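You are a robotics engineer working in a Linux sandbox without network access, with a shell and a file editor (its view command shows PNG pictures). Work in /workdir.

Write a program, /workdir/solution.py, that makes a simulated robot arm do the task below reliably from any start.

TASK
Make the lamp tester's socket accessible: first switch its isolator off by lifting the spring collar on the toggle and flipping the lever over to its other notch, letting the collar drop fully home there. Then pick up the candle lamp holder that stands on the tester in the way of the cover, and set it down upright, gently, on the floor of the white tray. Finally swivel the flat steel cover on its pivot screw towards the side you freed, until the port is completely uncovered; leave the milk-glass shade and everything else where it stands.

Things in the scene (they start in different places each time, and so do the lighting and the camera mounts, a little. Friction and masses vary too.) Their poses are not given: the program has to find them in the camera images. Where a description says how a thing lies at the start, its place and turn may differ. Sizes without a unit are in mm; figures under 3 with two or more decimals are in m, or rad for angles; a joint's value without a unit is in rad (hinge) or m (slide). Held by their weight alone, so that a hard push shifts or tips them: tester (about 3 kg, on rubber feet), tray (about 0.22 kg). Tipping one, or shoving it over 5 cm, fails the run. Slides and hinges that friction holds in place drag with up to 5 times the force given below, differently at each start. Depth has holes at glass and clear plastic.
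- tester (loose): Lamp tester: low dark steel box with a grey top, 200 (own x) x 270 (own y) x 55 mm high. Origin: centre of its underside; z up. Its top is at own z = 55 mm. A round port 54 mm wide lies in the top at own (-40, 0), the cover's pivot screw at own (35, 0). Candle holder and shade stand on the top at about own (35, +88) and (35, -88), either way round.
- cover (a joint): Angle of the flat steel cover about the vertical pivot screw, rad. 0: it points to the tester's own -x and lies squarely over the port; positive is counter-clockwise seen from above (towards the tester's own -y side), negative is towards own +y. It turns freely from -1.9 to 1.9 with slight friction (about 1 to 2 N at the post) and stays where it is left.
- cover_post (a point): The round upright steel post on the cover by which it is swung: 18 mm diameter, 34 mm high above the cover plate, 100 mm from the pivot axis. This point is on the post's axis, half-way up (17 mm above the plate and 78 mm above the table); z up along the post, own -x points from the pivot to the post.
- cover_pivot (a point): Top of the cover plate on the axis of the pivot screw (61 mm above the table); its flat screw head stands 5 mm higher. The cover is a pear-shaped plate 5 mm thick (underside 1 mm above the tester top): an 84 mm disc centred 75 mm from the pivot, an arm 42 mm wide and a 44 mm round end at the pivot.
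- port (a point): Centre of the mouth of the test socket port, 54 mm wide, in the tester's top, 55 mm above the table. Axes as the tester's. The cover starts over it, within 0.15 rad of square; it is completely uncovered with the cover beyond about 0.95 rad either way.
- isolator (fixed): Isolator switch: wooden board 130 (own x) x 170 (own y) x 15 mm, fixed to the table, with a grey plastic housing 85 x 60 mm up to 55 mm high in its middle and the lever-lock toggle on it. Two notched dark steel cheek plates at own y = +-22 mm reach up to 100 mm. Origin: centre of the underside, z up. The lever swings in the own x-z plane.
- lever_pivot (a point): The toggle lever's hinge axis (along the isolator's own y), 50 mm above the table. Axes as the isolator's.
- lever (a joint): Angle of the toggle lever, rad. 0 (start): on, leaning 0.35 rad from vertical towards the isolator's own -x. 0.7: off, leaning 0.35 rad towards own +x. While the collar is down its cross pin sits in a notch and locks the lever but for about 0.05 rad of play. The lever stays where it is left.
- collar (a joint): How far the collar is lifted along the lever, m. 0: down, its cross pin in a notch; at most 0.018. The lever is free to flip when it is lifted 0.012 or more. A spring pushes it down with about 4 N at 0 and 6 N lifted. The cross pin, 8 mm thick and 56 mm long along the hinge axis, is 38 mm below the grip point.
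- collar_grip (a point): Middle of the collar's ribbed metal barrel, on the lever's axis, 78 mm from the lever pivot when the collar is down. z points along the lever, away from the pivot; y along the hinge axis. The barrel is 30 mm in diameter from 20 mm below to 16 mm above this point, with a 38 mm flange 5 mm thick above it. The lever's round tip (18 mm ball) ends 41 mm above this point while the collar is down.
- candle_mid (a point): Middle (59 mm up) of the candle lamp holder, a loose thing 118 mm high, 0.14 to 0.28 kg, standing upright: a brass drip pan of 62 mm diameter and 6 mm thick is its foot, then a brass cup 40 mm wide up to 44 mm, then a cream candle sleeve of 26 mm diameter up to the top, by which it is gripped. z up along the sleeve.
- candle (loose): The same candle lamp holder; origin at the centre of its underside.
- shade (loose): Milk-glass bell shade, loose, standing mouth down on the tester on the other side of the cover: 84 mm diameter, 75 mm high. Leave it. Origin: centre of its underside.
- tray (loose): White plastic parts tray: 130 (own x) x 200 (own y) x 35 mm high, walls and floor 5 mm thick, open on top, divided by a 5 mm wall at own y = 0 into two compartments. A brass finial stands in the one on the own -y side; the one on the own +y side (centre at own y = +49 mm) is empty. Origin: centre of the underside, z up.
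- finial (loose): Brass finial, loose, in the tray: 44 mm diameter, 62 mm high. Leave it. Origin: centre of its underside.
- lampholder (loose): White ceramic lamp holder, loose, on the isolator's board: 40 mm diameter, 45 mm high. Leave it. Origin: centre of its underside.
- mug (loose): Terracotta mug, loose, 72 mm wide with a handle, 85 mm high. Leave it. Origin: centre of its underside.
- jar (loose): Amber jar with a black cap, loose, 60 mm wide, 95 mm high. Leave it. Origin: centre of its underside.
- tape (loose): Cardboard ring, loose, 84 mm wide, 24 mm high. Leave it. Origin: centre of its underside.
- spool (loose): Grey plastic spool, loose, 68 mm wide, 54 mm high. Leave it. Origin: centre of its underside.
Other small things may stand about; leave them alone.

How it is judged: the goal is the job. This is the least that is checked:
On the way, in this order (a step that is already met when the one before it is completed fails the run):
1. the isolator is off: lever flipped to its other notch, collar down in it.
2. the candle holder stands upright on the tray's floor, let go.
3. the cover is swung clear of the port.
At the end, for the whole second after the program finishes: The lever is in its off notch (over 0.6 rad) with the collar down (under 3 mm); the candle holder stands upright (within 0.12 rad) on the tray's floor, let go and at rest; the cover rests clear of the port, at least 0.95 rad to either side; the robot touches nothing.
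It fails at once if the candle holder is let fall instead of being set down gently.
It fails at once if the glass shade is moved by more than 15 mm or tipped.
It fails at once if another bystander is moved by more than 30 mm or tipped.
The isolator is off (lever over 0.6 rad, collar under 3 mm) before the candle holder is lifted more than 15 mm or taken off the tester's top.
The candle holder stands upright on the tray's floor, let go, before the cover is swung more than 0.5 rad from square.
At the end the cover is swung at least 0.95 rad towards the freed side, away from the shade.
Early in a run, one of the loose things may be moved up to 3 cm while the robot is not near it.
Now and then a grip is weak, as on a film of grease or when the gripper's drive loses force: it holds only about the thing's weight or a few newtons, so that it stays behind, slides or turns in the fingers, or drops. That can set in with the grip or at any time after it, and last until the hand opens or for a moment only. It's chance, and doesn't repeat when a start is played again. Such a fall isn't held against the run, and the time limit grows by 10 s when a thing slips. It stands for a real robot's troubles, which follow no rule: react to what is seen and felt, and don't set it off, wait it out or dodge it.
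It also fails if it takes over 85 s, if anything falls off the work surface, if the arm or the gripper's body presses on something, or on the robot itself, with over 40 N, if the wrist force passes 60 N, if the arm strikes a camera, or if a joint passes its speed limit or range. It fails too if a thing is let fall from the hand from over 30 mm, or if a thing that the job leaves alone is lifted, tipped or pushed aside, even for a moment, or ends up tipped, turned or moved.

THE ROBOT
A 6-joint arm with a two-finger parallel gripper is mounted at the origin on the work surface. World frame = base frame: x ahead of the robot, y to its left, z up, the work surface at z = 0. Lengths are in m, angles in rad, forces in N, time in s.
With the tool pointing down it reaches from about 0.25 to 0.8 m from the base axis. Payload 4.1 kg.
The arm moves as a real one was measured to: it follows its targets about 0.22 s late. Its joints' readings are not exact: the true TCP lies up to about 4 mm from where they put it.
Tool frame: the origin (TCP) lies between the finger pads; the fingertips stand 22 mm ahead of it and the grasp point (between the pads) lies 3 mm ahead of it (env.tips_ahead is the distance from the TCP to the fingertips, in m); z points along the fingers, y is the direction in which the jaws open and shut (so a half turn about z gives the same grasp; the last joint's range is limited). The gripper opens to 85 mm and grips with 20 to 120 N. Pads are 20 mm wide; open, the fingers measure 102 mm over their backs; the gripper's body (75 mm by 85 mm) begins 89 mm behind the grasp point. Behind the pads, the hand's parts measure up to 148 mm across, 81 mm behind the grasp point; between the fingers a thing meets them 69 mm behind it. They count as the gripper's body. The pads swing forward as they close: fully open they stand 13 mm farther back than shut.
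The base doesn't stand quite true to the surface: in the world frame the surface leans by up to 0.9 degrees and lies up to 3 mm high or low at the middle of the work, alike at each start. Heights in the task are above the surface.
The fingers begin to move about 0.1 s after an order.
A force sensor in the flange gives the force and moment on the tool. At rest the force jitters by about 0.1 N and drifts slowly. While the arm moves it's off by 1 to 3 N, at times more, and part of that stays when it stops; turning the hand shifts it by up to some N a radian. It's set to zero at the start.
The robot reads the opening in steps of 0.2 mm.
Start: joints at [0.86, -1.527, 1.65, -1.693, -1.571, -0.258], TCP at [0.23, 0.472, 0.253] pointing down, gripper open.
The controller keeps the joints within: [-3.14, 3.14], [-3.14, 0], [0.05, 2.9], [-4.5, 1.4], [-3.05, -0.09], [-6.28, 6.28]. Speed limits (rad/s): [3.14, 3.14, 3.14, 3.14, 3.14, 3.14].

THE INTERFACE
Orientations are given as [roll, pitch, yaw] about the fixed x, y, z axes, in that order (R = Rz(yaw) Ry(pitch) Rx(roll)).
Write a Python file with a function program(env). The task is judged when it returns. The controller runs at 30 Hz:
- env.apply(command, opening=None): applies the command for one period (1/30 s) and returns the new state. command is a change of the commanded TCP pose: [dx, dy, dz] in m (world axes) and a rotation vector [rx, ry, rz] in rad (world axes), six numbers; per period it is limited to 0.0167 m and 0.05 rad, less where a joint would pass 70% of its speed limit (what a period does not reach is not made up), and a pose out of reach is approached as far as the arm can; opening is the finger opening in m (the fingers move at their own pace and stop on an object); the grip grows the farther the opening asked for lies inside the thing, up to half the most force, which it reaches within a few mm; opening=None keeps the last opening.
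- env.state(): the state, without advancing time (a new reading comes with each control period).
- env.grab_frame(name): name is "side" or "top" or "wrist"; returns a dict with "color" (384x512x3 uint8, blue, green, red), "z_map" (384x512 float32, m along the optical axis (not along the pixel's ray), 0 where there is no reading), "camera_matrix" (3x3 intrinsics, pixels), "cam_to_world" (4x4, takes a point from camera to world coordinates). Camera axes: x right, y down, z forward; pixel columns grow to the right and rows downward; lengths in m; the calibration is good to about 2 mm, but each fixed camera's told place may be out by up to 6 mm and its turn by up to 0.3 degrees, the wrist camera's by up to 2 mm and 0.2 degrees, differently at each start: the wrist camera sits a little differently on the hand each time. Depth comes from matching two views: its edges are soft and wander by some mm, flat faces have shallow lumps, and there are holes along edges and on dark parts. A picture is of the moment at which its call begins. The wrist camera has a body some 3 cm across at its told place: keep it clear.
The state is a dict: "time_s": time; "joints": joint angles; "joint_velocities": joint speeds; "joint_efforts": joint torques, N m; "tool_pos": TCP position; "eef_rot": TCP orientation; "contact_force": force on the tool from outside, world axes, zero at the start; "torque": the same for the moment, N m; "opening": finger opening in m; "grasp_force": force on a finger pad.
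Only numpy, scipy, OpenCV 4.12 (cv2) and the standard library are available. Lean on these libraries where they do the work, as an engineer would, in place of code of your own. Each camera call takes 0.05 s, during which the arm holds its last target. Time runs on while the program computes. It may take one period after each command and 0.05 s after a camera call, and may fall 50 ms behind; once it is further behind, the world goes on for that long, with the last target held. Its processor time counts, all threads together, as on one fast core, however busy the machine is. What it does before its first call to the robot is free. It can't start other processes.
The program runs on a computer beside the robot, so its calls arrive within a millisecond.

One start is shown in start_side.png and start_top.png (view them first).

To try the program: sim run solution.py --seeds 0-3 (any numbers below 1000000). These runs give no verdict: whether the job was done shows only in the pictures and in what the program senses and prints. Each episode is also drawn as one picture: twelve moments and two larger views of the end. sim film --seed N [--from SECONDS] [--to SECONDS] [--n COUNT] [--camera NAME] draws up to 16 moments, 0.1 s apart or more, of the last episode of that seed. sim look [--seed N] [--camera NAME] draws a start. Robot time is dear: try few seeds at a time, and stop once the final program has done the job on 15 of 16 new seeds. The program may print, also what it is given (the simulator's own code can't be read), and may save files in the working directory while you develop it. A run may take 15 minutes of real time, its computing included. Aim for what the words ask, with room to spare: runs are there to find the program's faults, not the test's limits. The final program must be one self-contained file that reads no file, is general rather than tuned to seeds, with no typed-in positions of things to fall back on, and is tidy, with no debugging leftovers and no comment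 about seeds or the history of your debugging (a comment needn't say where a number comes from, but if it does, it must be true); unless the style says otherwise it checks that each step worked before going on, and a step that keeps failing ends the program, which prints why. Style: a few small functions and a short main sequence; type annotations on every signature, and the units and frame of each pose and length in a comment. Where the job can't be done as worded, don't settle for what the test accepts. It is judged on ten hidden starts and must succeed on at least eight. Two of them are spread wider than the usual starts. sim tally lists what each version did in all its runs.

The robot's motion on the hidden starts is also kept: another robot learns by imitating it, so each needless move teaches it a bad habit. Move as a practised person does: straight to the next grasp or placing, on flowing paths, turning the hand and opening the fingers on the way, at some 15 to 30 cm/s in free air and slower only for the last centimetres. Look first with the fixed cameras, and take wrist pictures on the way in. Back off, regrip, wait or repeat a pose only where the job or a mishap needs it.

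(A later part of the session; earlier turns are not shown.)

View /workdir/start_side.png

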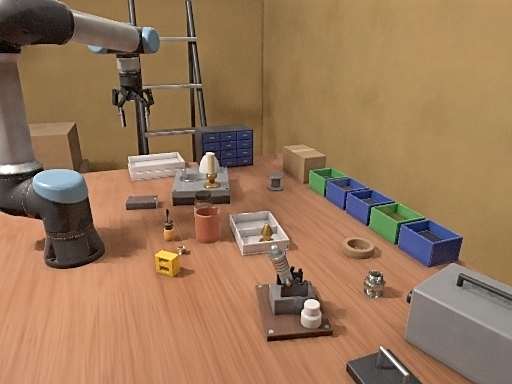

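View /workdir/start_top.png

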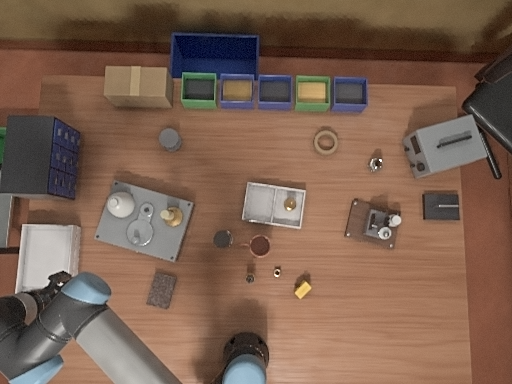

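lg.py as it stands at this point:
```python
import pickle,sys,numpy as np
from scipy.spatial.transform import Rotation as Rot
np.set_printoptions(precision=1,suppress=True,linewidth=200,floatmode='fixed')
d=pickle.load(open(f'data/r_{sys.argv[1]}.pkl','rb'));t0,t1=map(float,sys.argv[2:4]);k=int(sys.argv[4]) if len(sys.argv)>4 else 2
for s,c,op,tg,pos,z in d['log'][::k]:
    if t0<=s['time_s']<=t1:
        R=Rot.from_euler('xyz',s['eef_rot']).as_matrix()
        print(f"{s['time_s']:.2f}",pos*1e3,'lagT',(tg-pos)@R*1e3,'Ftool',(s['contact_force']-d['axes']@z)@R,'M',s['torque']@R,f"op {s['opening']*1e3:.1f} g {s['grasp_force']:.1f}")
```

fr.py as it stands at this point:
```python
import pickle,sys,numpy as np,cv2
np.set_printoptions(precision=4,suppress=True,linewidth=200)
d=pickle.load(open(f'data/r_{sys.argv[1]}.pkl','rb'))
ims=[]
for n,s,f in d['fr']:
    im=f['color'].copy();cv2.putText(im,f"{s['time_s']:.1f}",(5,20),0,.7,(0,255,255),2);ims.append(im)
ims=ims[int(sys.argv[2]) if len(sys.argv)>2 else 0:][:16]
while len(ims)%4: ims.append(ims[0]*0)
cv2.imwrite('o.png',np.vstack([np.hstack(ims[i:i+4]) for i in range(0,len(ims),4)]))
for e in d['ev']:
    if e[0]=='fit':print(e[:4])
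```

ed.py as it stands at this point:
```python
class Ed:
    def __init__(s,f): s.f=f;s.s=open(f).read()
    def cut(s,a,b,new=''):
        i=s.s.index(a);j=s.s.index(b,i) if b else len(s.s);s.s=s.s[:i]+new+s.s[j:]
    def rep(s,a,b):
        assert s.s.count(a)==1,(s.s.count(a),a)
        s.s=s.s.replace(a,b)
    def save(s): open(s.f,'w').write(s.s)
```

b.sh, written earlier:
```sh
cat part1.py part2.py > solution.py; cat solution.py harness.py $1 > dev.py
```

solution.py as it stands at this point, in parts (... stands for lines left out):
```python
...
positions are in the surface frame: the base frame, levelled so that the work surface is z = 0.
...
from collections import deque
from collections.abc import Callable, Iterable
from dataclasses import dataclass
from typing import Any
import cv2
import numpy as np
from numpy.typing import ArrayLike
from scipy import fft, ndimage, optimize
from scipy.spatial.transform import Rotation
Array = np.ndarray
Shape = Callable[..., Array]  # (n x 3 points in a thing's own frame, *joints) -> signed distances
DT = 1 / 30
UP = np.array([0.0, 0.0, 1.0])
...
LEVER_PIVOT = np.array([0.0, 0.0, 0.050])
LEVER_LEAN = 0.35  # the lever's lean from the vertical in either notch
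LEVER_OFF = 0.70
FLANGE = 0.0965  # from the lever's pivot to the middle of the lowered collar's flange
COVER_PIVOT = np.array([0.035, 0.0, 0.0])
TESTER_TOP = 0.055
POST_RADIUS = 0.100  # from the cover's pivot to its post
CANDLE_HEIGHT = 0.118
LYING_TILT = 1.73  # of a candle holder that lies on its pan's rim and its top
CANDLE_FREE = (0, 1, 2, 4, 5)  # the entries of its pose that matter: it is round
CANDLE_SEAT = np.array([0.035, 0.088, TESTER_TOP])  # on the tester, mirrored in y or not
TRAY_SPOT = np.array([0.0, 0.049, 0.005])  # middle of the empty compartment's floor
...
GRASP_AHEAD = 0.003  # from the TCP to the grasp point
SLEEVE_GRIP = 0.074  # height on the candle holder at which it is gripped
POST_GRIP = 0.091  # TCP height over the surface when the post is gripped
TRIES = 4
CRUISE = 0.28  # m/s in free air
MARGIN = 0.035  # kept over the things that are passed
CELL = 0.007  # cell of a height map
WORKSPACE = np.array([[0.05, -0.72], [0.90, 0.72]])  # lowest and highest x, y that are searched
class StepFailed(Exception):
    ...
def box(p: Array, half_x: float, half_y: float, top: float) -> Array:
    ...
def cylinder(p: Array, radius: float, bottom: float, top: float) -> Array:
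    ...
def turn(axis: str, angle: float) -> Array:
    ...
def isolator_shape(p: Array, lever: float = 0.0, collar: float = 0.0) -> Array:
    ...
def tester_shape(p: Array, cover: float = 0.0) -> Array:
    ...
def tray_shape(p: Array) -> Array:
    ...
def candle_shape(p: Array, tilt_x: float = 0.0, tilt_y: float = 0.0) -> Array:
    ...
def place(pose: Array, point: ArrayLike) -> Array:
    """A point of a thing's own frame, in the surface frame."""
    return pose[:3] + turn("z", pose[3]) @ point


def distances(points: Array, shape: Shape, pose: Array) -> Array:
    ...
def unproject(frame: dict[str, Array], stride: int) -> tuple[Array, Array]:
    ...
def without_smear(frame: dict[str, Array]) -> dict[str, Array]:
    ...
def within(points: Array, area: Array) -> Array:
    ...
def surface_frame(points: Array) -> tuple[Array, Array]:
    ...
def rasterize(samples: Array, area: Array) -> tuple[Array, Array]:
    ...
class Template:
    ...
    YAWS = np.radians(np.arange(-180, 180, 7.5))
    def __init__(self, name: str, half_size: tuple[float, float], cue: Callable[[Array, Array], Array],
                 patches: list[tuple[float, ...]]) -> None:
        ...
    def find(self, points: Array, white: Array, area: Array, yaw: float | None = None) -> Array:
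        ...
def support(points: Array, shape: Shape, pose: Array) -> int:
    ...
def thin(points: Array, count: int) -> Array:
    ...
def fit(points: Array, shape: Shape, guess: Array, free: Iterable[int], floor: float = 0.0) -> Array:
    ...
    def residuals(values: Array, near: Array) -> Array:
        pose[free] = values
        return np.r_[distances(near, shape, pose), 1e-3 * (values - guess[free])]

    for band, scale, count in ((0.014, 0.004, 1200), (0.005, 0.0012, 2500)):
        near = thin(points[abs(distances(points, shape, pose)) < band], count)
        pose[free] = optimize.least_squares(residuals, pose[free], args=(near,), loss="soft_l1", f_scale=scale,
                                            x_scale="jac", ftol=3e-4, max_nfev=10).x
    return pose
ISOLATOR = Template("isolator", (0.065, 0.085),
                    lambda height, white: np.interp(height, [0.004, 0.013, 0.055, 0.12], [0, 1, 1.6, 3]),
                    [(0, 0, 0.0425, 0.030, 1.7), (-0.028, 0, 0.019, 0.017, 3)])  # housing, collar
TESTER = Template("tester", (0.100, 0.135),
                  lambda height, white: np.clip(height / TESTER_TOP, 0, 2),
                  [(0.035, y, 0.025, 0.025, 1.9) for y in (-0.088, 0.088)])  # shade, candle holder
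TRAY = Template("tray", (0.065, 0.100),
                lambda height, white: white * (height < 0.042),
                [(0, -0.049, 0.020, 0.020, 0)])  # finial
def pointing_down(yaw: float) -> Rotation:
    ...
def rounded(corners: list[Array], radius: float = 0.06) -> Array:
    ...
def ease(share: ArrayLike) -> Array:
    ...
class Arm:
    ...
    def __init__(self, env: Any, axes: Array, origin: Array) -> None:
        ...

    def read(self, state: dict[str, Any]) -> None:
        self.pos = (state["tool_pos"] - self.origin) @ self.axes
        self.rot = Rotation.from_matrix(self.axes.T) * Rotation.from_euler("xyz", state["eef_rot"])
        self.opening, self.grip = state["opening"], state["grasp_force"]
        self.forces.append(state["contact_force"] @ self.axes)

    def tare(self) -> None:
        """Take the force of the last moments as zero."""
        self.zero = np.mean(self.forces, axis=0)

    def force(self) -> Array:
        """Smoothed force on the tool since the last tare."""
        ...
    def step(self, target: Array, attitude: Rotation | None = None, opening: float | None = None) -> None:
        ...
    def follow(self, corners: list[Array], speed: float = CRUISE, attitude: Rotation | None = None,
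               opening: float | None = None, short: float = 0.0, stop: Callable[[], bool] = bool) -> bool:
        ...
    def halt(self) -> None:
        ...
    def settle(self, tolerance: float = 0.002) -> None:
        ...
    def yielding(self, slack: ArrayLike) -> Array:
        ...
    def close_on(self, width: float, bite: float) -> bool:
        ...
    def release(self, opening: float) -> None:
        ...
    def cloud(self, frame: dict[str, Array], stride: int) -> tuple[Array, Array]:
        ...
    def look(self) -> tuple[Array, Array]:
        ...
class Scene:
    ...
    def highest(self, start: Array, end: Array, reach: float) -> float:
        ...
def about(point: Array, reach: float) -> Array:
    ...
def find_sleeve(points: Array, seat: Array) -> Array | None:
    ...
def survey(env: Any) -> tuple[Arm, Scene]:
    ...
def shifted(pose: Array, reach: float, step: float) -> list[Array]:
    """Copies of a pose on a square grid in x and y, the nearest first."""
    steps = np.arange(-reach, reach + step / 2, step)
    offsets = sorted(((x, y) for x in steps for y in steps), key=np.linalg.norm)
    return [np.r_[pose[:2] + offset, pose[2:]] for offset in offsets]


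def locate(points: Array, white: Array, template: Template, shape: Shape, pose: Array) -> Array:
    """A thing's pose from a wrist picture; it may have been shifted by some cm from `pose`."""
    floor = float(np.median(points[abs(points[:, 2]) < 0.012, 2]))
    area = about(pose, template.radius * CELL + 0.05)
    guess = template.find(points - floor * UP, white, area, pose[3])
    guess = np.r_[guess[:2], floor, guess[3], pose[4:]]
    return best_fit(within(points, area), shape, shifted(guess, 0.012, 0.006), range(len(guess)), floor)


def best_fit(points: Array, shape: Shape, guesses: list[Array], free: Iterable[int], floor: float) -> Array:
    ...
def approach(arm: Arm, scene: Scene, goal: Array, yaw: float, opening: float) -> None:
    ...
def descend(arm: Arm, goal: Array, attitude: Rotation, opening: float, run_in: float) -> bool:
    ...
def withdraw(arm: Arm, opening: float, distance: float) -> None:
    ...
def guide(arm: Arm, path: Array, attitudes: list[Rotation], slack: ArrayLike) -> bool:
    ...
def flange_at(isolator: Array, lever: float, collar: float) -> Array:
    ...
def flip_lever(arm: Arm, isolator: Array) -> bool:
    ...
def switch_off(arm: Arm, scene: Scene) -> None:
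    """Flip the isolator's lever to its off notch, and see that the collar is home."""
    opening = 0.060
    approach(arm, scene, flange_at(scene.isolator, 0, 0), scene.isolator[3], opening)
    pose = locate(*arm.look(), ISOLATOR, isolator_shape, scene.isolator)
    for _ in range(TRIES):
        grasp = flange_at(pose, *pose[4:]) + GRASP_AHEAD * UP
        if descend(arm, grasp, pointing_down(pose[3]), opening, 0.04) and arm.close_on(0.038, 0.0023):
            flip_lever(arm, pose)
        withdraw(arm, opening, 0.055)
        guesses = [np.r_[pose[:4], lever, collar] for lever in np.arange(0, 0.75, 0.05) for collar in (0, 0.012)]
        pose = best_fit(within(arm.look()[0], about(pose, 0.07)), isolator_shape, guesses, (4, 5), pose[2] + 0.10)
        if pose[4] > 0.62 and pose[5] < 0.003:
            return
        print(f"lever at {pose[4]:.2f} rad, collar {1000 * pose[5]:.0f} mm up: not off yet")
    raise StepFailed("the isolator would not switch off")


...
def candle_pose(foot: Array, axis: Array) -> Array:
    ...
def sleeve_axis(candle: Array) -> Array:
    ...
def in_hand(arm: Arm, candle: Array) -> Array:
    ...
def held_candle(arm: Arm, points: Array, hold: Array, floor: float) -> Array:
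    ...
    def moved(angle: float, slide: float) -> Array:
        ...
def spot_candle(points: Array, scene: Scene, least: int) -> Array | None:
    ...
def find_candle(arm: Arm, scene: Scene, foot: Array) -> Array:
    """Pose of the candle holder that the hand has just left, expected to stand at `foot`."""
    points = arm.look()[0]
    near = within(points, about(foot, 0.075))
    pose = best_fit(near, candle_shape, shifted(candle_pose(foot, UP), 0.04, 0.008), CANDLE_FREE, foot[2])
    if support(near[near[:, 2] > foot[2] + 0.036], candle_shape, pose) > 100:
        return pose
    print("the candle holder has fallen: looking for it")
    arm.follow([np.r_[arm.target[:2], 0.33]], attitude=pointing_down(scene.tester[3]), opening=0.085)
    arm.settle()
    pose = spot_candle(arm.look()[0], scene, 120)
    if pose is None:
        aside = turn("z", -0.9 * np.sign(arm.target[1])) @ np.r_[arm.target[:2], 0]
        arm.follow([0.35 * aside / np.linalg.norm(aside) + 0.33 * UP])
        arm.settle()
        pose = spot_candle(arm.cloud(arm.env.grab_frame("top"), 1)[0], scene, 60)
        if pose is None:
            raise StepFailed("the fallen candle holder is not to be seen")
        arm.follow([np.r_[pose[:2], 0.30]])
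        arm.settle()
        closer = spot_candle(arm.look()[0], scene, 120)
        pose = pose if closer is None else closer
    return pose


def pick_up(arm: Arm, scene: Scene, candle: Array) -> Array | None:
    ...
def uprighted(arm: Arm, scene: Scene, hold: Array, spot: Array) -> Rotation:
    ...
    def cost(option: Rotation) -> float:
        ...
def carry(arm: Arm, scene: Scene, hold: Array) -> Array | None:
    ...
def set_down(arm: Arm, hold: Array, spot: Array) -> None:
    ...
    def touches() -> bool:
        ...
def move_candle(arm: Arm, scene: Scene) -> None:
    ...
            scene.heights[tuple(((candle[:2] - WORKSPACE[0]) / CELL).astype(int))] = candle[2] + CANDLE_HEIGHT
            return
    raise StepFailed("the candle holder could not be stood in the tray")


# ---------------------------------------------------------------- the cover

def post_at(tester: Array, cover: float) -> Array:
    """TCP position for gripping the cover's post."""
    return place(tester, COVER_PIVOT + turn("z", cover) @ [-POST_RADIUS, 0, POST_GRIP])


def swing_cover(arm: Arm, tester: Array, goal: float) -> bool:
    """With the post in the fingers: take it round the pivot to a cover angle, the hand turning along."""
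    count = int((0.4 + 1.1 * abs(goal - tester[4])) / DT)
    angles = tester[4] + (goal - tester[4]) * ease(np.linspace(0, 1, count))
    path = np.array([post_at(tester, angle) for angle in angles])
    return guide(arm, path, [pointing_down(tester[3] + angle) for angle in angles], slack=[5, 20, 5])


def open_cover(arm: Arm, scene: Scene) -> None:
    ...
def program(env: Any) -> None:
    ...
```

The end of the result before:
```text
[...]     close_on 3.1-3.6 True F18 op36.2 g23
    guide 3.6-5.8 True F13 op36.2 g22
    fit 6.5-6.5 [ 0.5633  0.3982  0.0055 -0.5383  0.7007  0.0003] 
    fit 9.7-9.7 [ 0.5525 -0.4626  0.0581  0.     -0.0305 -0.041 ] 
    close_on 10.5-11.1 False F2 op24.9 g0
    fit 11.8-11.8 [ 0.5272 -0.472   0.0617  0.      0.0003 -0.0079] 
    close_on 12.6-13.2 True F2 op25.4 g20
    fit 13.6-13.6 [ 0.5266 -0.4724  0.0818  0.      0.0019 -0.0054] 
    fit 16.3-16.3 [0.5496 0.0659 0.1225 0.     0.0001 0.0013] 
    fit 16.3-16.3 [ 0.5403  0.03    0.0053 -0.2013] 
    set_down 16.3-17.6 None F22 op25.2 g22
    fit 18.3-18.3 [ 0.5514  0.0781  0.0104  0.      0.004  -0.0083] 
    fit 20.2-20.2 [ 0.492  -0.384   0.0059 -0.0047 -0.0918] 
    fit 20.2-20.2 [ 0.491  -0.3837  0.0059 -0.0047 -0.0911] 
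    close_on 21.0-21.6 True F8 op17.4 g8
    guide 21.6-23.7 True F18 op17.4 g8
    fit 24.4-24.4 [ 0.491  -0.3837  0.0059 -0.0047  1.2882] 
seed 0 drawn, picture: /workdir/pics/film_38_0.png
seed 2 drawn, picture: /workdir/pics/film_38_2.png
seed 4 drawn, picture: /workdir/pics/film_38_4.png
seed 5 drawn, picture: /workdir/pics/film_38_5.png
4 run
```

```bash
cd /workdir; python3 lg.py 17105.40 21.7 24 3; echo; python3 lg.py 17105.26 18.1 20.2 4; echo;python3 lg.py 17105.26 3.7 4.5 1; python3 fr.py 17104.79 >/dev/null
```

View /workdir/o.png

```text
21.75 [ 350.1 -319.3   90.5] lagT [-0.0 -0.3  0.4] Ftool [-2.9  1.6 -5.0] M [-0.7 -0.4  0.1] op 17.4 g 7.6
21.85 [ 350.1 -319.3   90.5] lagT [-0.0 -0.3  0.3] Ftool [-3.0  1.6 -6.5] M [-0.7 -0.6  0.1] op 17.4 g 7.6
21.95 [ 350.1 -319.3   90.5] lagT [-0.0  0.9  0.3] Ftool [-3.4  0.9 -6.8] M [-0.4 -0.6  0.1] op 17.4 g 7.7
22.05 [ 350.0 -319.5   90.4] lagT [0.0 4.2 0.3] Ftool [-3.4 -4.7 -8.0] M [ 1.2 -0.6  0.2] op 17.4 g 7.8
22.15 [ 349.2 -320.4   90.4] lagT [0.2 8.3 0.2] Ftool [-4.2 -5.2 -7.3] M [ 1.2 -0.8  0.2] op 17.4 g 7.8
22.25 [ 347.1 -322.9   90.4] lagT [ 0.5 12.0  0.2] Ftool [-6.2 -5.1 -8.8] M [ 1.3 -1.4  0.2] op 17.4 g 7.9
22.35 [ 344.0 -326.8   90.4] lagT [ 0.8 15.4  0.1] Ftool [-9.4 -7.4 -9.6] M [ 1.4 -2.1  0.2] op 17.4 g 8.0
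22.45 [ 340.3 -332.2   90.4] lagT [ 1.1 18.2  0.0] Ftool [-12.1  -8.4 -11.4] M [ 1.6 -3.1  0.1] op 17.4 g 8.1
22.55 [ 336.2 -339.1   90.4] lagT [ 1.3 20.5 -0.1] Ftool [-14.8  -8.4 -11.3] M [ 1.7 -3.9  0.1] op 17.4 g 8.2
22.65 [ 332.3 -347.2   90.4] lagT [ 1.5 22.1 -0.4] Ftool [-15.9  -9.0  -9.9] M [ 1.7 -4.0  0.1] op 17.4 g 8.0
22.75 [ 328.9 -356.5   90.5] lagT [ 1.5 23.0 -0.5] Ftool [-16.2 -10.7  -8.6] M [ 1.7 -4.3  0.0] op 17.4 g 7.9
22.85 [ 326.2 -366.5   90.5] lagT [ 1.5 23.4 -0.5] Ftool [-14.7 -12.1  -5.4] M [ 1.7 -4.4  0.0] op 17.4 g 7.8
22.95 [ 324.5 -377.0   90.6] lagT [ 1.5 23.2 -0.5] Ftool [-16.5 -12.9  -4.3] M [ 1.7 -4.3 -0.0] op 17.4 g 7.8
23.05 [ 323.9 -387.5   90.7] lagT [ 1.4 22.3 -0.5] Ftool [-15.2 -12.0  -4.1] M [ 1.6 -4.0  0.0] op 17.4 g 7.7
23.15 [ 324.3 -397.7   90.7] lagT [ 1.2 20.8 -0.5] Ftool [-12.1 -13.8  -2.0] M [ 1.5 -3.7 -0.0] op 17.4 g 7.6
23.25 [ 325.7 -407.2   90.8] lagT [ 1.0 18.7 -0.4] Ftool [-10.2 -13.4  -1.6] M [ 1.5 -3.3 -0.0] op 17.4 g 7.6
23.35 [ 327.8 -415.7   90.9] lagT [ 0.8 16.0 -0.4] Ftool [ -7.5 -14.2  -0.9] M [ 1.5 -2.8 -0.0] op 17.4 g 7.6
23.45 [ 330.1 -422.8   90.9] lagT [ 0.6 12.7 -0.4] Ftool [ -6.7 -14.4  -1.2] M [ 1.5 -2.4 -0.0] op 17.4 g 7.6
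23.55 [ 332.3 -428.3   90.9] lagT [ 0.5  8.7 -0.3] Ftool [ -3.7 -14.2  -1.1] M [ 1.4 -2.1 -0.0] op 17.4 g 7.6
23.65 [ 334.1 -432.2   91.0] lagT [ 0.5  4.7 -0.2] Ftool [ -4.1 -14.2  -1.5] M [ 1.4 -1.8 -0.0] op 17.4 g 7.7
23.75 [ 335.1 -434.3   91.0] lagT [ 0.5  2.3 -0.2] Ftool [ -3.0 -14.9  -2.0] M [ 1.4 -1.6 -0.0] op 17.4 g 7.7
23.85 [ 335.6 -435.3   91.0] lagT [ 0.6  1.2 -0.1] Ftool [ -1.9 -14.6  -2.0] M [ 1.4 -1.5 -0.0] op 17.4 g 7.7
23.95 [ 336.4 -435.7   91.1] lagT [ 0.1  0.4 -0.0] Ftool [ 3.6 -8.6  0.3] M [-0.1  0.1  0.0] op 30.8 g 0.0

18.22 [435.7 288.8 102.8] lagT [-0.0 -0.2  0.3] Ftool [-3.4  3.6 -6.4] M [-0.8 -1.0  0.1] op 17.4 g 7.7
18.35 [435.7 288.7 102.8] lagT [-0.0  1.0  0.3] Ftool [-3.5  2.9 -6.3] M [-0.7 -1.0  0.1] op 17.4 g 7.7
18.48 [435.8 288.3 102.8] lagT [0.1 5.9 0.2] Ftool [-1.8 -3.8 -4.1] M [ 1.2 -0.5  0.1] op 17.4 g 7.5
18.62 [436.5 285.2 102.8] lagT [ 0.4 11.4  0.2] Ftool [-3.2 -4.3 -4.5] M [ 1.2 -0.8  0.1] op 17.4 g 7.6
18.75 [438.3 278.9 102.7] lagT [ 0.8 16.1  0.1] Ftool [-6.2 -4.1 -6.8] M [ 1.3 -1.6  0.1] op 17.4 g 7.7
18.88 [441.6 270.0 102.7] lagT [ 1.1 19.6 -0.0] Ftool [-11.3  -3.1  -9.1] M [ 1.4 -2.6  0.0] op 17.4 g 7.9
19.02 [446.7 259.6 102.6] lagT [ 1.3 22.0 -0.2] Ftool [-13.3  -4.7 -11.4] M [ 1.6 -3.7 -0.0] op 17.4 g 8.1
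19.15 [453.9 248.6 102.6] lagT [ 1.2 23.0 -0.4] Ftool [-14.3  -3.7 -10.5] M [ 1.6 -3.9 -0.0] op 17.4 g 8.0
19.28 [462.9 238.0 102.7] lagT [ 1.0 22.7 -0.6] Ftool [-14.4  -3.8  -7.4] M [ 1.5 -3.5 -0.0] op 17.4 g 7.8
19.42 [473.2 228.9 102.7] lagT [ 0.7 21.2 -0.7] Ftool [-12.5  -4.6  -3.2] M [ 1.5 -2.6 -0.0] op 17.4 g 7.6
19.55 [483.7 221.8 102.8] lagT [ 0.3 18.5 -0.6] Ftool [-8.5 -3.8 -1.5] M [ 1.4 -1.7 -0.1] op 17.4 g 7.5
19.68 [493.5 216.6 102.9] lagT [-0.0 14.4 -0.5] Ftool [-6.6 -2.9 -1.5] M [ 1.3 -0.8 -0.1] op 17.4 g 7.5
19.82 [501.5 213.4 103.0] lagT [-0.3  9.1 -0.3] Ftool [-3.3 -3.8 -1.0] M [ 1.3 -0.1 -0.0] op 17.4 g 7.5
19.95 [506.6 211.8 103.0] lagT [-0.4  3.9 -0.2] Ftool [-2.2 -3.1 -0.3] M [ 1.2  0.4 -0.0] op 17.4 g 7.5
20.08 [508.8 211.1 103.0] lagT [-0.4  1.6 -0.2] Ftool [-1.7 -2.8 -0.4] M [ 1.2  0.6 -0.0] op 17.4 g 7.5

3.72 [673.8 -78.7 165.0] lagT [ 0.2 -0.1 10.2] Ftool [ 0.2 -0.5 -0.3] M [ 0.2 -0.0  0.1] op 60.0 g 0.0
3.75 [673.8 -78.7 162.6] lagT [ 0.2 -0.1  7.9] Ftool [-0.0 -0.3 -0.2] M [ 0.2 -0.0  0.1] op 60.0 g 0.0
3.78 [673.7 -78.8 160.7] lagT [ 0.1 -0.1  6.0] Ftool [-0.3 -0.5  0.2] M [ 0.2 -0.0  0.1] op 60.0 g 0.0
3.82 [673.7 -78.8 159.2] lagT [ 0.1 -0.0  4.5] Ftool [-0.1  0.2 -0.5] M [ 0.2 -0.0  0.1] op 60.0 g 0.0
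3.85 [673.8 -78.8 158.2] lagT [ 0.0 -0.0  3.5] Ftool [-0.2  0.5 -0.5] M [ 0.2 -0.0  0.1] op 60.0 g 0.0
3.88 [673.8 -78.8 157.3] lagT [ 0.1 -0.0  2.6] Ftool [-0.4  0.5  0.3] M [ 0.2 -0.0  0.1] op 56.4 g 0.0
3.92 [673.8 -78.8 156.7] lagT [ 0.0 -0.0  1.9] Ftool [-0.2  0.1 -0.1] M [ 0.2 -0.0  0.1] op 51.6 g 0.0
3.95 [673.8 -78.8 156.2] lagT [0.0 0.0 1.4] Ftool [-0.1  0.1  0.1] M [ 0.2 -0.0  0.1] op 46.5 g 0.0
3.98 [673.8 -78.8 155.8] lagT [ 0.0 -0.0  1.1] Ftool [-0.5  1.2 -2.5] M [-0.4 -0.2  0.1] op 41.5 g 1.4
4.02 [673.8 -78.8 155.5] lagT [ 0.0 -0.0  0.8] Ftool [ -5.9  18.0 -15.7] M [-5.1 -1.9  0.2] op 37.1 g 9.5
4.05 [673.5 -79.5 155.5] lagT [-0.1 -0.7  0.8] Ftool [ -6.6  11.7 -11.8] M [-3.4 -2.0  0.1] op 36.2 g 21.4
4.08 [673.3 -80.0 155.9] lagT [-0.2 -1.2  1.1] Ftool [ -6.5  11.6 -12.1] M [-3.4 -2.0  0.1] op 36.2 g 22.2
4.12 [673.3 -79.9 155.8] lagT [-0.2 -1.1  1.0] Ftool [ -6.8  11.4 -12.5] M [-3.4 -2.0  0.1] op 36.2 g 22.2
4.15 [673.3 -79.9 155.8] lagT [-0.2 -1.1  0.9] Ftool [ -6.7  11.4 -12.7] M [-3.4 -2.0  0.1] op 36.2 g 22.2
4.18 [673.3 -80.0 155.8] lagT [-0.2 -1.0  0.9] Ftool [ -6.7  11.2 -13.0] M [-3.3 -2.0  0.1] op 36.2 g 22.2
4.22 [673.3 -80.0 155.8] lagT [-0.3 -0.9  0.7] Ftool [ -6.3  11.0 -12.6] M [-3.3 -2.0  0.1] op 36.2 g 22.2
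4.25 [673.3 -80.0 155.8] lagT [-0.5 -0.8  0.2] Ftool [ -6.1  10.6 -12.1] M [-3.2 -1.9  0.1] op 36.2 g 22.2
4.28 [673.2 -80.0 155.9] lagT [-0.9 -0.8 -0.7] Ftool [ -4.9  10.2 -10.3] M [-3.0 -1.6  0.1] op 36.2 g 22.1
4.32 [673.2 -80.0 155.9] lagT [-1.3 -0.7 -1.8] Ftool [-3.5  9.8 -7.2] M [-2.8 -1.1  0.1] op 36.2 g 22.0
4.35 [673.1 -80.0 156.0] lagT [-1.7 -0.7 -3.0] Ftool [-1.2  9.1 -2.9] M [-2.6 -0.4  0.1] op 36.2 g 21.8
4.38 [673.0 -80.0 156.1] lagT [-2.2 -0.7 -4.3] Ftool [2.5 7.9 3.4] M [-2.2  0.7  0.1] op 36.2 g 21.5
4.42 [672.8 -79.9 156.3] lagT [-2.6 -0.6 -5.7] Ftool [4.3 7.1 3.8] M [-2.0  1.2  0.1] op 36.2 g 21.5
4.45 [672.6 -79.9 156.6] lagT [-3.1 -0.6 -7.0] Ftool [4.6 6.7 4.0] M [-1.8  1.2  0.1] op 36.2 g 21.5
4.48 [672.4 -79.7 157.3] lagT [-3.4 -0.6 -7.8] Ftool [4.4 6.2 4.5] M [-1.7  1.3  0.1] op 36.2 g 21.5
```

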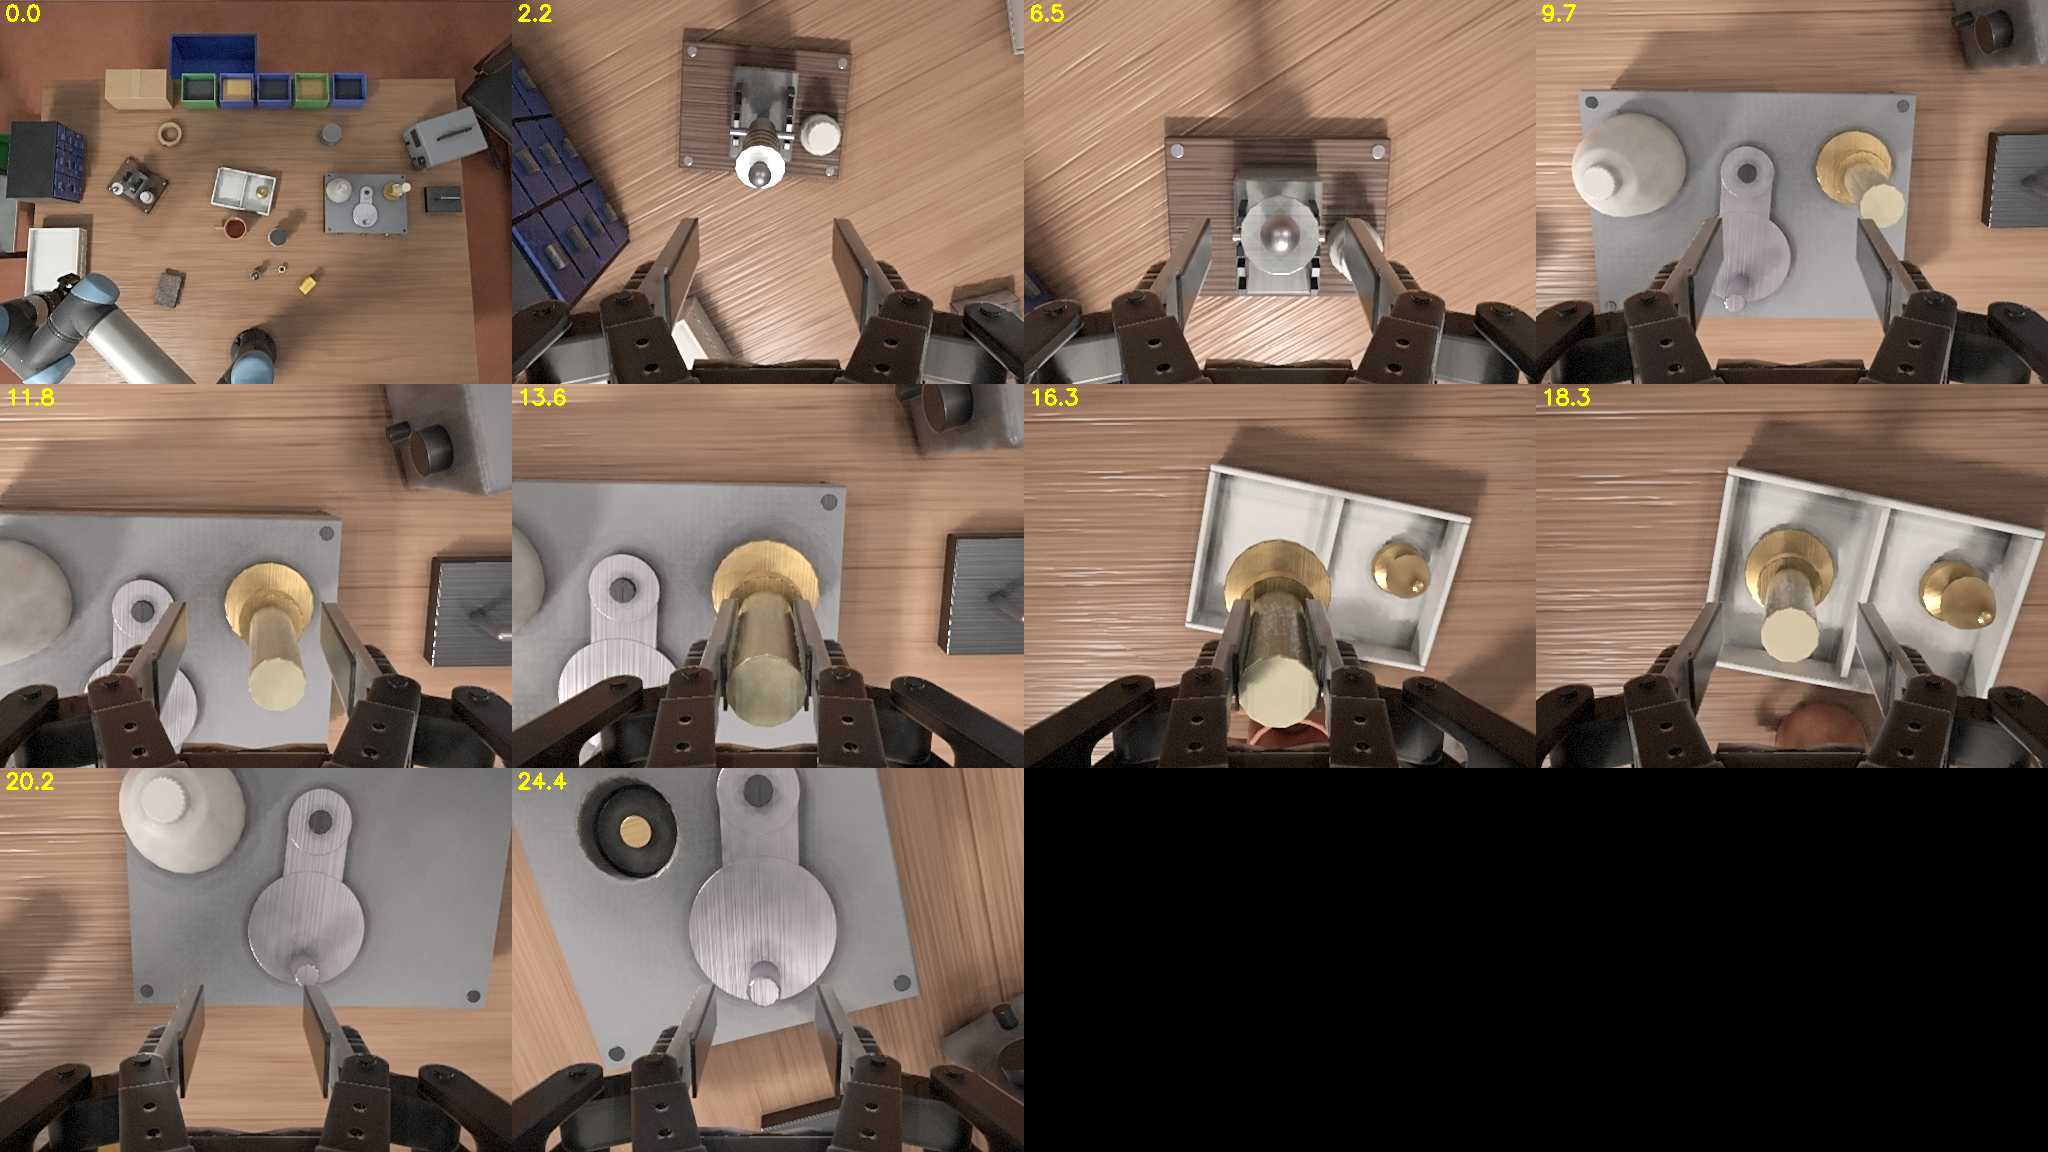

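```bash
cd /workdir; python3 - <<'E'
from ed import Ed
e=Ed('part2.py')
e.rep('''    def tare(self)''','''    def relevel(self, height: float) -> None:
        """Move the surface frame up by `height`."""
        self.origin = self.origin + self.axes @ UP * height
        self.target, self.pos = self.target - height * UP, self.pos - height * UP

    def tare(self)''')
e.rep('''def locate(''','''def ground_level(points: Array, expected: float) -> float:
    """Height of the lowest large level face within 25 mm of an expected height."""
    heights = points[abs(points[:, 2] - expected) < 0.025, 2]
    if len(heights) < 50:
        return expected
    return float(np.median(heights[heights < np.percentile(heights, 15) + 0.003]))


def locate(''')
e.rep('''    floor = float(np.median(points[abs(points[:, 2]) < 0.012, 2]))
    area = about(pose, template.radius * CELL + 0.05)
''','''    area = about(pose, template.radius * CELL + 0.05)
    floor = ground_level(within(points, area), 0.0)
''')
e.rep('''scene.isolator)
    for _''','''scene.isolator)
    arm.relevel(pose[2])  # the wrist camera knows the surface's height better than the top camera
    pose[2] = 0.0
    for _''')
e.cut("    pose = best_fit(near, candle_shape, shifted","        return pose\n    print","""    foot = np.r_[foot[:2], ground_level(within(near, about(foot, 0.045)), foot[2])]
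    pose = best_fit(near, candle_shape, shifted(candle_pose(foot, UP), 0.04, 0.008), CANDLE_FREE, foot[2] + 0.008)
    if support(near[near[:, 2] > foot[2] + 0.050], candle_shape, pose) > 80:
""")
e.rep("def post_at(tester: Array, cover: float) -> Array:","def post_at(tester: Array, cover: float, radius: float = POST_RADIUS) -> Array:")
e.rep("[-POST_RADIUS, 0, POST_GRIP]","[-radius, 0, POST_GRIP]")
e.rep("    path = np.array([post_at(tester, angle) for angle in angles])\n","""    radii = POST_RADIUS * (1 + 0.5 * (0.17 * np.gradient(angles, DT)) ** 2)  # the lagging arm cuts curves short
    path = np.array([post_at(tester, angle, radius) for angle, radius in zip(angles, radii)])
""")
e.rep("> 25:","> 30:")
e.save()
E
sh b.sh; sim run dev.py --seeds 4-7
```

```text
seed 4: ran (22.77 s, 0.12 s of it while the program computed)
  peaks (forces smoothed over 0.04 s; joint_speed as a share of its limit): {'wrist_N': 17.3, 'joint_speed': 0.38}
  printed:
    log 17237.47
    done
    fit 2.9-2.9 [ 0.7027 -0.098   0.     -0.5807 -0.0236 -0.0008] 
    close_on 3.7-4.2 True F23 op36.2 g22
    guide 4.2-6.4 True F18 op36.2 g22
    fit 7.0-7.0 [ 0.7027 -0.098   0.     -0.5807  0.6942 -0.0015] 
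    fit 8.6-8.6 [0.5419 0.2183 0.0542 0.     0.0174 0.0017] 
    close_on 9.4-10.0 True F3 op25.4 g20
    fit 10.4-10.4 [ 0.5431  0.2171  0.0731  0.      0.0015 -0.0066] 
    fit 12.6-12.6 [ 0.5056 -0.2594  0.1094  0.      0.0016 -0.0039] 
    fit 12.6-12.6 [ 0.5103 -0.3373 -0.0013 -0.0037] 
    set_down 12.6-14.1 None F14 op25.2 g21
    fit 14.8-14.8 [ 0.5106 -0.2883  0.0026  0.     -0.0017 -0.0069] 
    fit 17.1-17.1 [ 0.4994  0.3064 -0.0011  0.0909  0.1051] 
    fit 17.1-17.1 [ 0.4983  0.3061 -0.0011  0.0909  0.114 ] 
    close_on 17.9-18.5 True F8 op17.4 g8
    guide 18.5-20.4 True F16 op17.4 g8
    fit 21.1-21.1 [ 0.4983  0.3061 -0.0011  0.0909  1.2898] 
seed 5: ran (23.94 s, 0.09 s of it while the program computed)
  peaks (forces smoothed over 0.04 s; joint_speed as a share of its limit): {'wrist_N': 16.52, 'joint_speed': 0.35}
  printed:
    log 17237.66
    done
    fit 2.1-2.1 [ 0.5635  0.3981  0.     -0.545  -0.0049 -0.0002] 
    close_on 3.0-3.6 True F22 op36.2 g23
    guide 3.6-5.8 True F16 op36.2 g22
    fit 6.4-6.4 [ 0.5635  0.3981  0.     -0.545   0.6986  0.0002] 
    fit 9.6-9.6 [ 0.5284 -0.4713  0.0557  0.      0.0018 -0.0048] 
    close_on 10.4-11.0 True F3 op25.4 g20
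    fit 11.4-11.4 [ 0.5265 -0.4721  0.0761  0.     -0.0018 -0.0051] 
    fit 14.1-14.1 [0.5496 0.0649 0.1259 0.     0.0021 0.0012] 
    fit 14.1-14.1 [ 0.5405  0.03   -0.0005 -0.1977] 
    set_down 14.1-15.5 None F18 op25.2 g22
    fit 16.2-16.2 [ 0.552   0.0781  0.0046  0.      0.003  -0.0123] 
    fit 18.1-18.1 [ 0.4911 -0.383   0.0004  0.0052 -0.0851] 
    fit 18.1-18.1 [ 0.4908 -0.3829  0.0004  0.0052 -0.0864] 
    close_on 18.9-19.5 True F10 op17.4 g8
    guide 19.5-21.6 True F13 op17.4 g8
    fit 22.3-22.3 [ 0.4908 -0.3829  0.0004  0.0052  1.2892] 
seed 6: ran (21.44 s, 0.12 s of it while the program computed)
  peaks (forces smoothed over 0.04 s; joint_speed as a share of its limit): {'wrist_N': 15.81, 'joint_speed': 0.39}
  printed:
    log 17237.84
    done
    fit 2.1-2.1 [ 0.5922  0.368   0.     -0.0915  0.0028 -0.0005] 
    close_on 3.0-3.6 True F22 op36.2 g22
    guide 3.6-5.8 True F16 op36.2 g21
    fit 6.4-6.4 [ 0.5922  0.368   0.     -0.0915  0.6993  0.0001] 
    fit 8.9-8.9 [ 0.5492 -0.287   0.0515  0.      0.0139 -0.0035] 
    close_on 9.7-10.3 True F3 op25.4 g20
    fit 10.7-10.7 [ 0.5479 -0.2881  0.0719  0.      0.0049 -0.0029] 
    fit 12.1-12.1 [ 0.6376 -0.0524  0.107   0.     -0.0024  0.0015] 
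    fit 12.1-12.1 [ 0.6648 -0.0633 -0.0023  0.2913] 
    set_down 12.1-13.4 None F17 op25.2 g22
    fit 14.1-14.1 [ 0.6516 -0.0162  0.0026  0.      0.0088 -0.0039] 
    fit 15.8-15.8 [ 0.5026 -0.3755 -0.0033 -0.0519 -0.0907] 
    fit 15.8-15.8 [ 0.5022 -0.3759 -0.0033 -0.0519 -0.0987] 
    close_on 16.6-17.2 True F5 op17.4 g7
    guide 17.2-19.1 True F14 op17.4 g8
    fit 19.8-19.8 [ 0.5022 -0.3759 -0.0033 -0.0519 -1.297 ] 
seed 7: ran (25.31 s, 0.16 s of it while the program computed)
  peaks (forces smoothed over 0.04 s; joint_speed as a share of its limit): {'wrist_N': 15.78, 'joint_speed': 0.4}
  printed:
    log 17238.03
    done
    fit 2.2-2.2 [ 0.5853  0.1332  0.      0.6681 -0.0069 -0.0004] 
    close_on 3.1-3.6 True F16 op36.2 g22
    guide 3.6-5.9 True F11 op36.2 g21
    fit 6.5-6.5 [ 0.5853  0.1332  0.      0.6681  0.6948 -0.0008] 
    fit 8.5-8.5 [ 0.5217 -0.3411  0.055   0.     -0.0101 -0.0127] 
    close_on 9.3-9.9 True F6 op25.4 g20
    fit 10.3-10.3 [ 0.5192 -0.3396  0.0751  0.      0.0026  0.0018] 
    fit 14.1-14.1 [ 0.5363  0.4279  0.1232  0.     -0.0039  0.0009] 
    fit 14.1-14.1 [ 0.5353  0.3916  0.0003 -0.1652] 
    set_down 14.1-15.4 None F16 op25.2 g22
    fit 16.1-16.1 [ 0.5441  0.4414  0.0054  0.      0.0141 -0.0005] 
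    fit 19.5-19.5 [ 0.4785 -0.4246  0.0003 -0.0662  0.0073] 
    fit 19.5-19.5 [ 0.4785 -0.4251  0.0003 -0.0662  0.0025] 
    close_on 20.3-20.9 True F6 op17.4 g7
    guide 20.9-22.9 True F17 op17.4 g8
    fit 23.6-23.6 [ 0.4785 -0.4251  0.0003 -0.0662 -1.306 ] 
seed 4 drawn, picture: /workdir/pics/film_42_4.png
seed 5 drawn, picture: /workdir/pics/film_42_5.png
seed 6 drawn, picture: /workdir/pics/film_42_6.png
seed 7 drawn, picture: /workdir/pics/film_42_7.png
4 run
```

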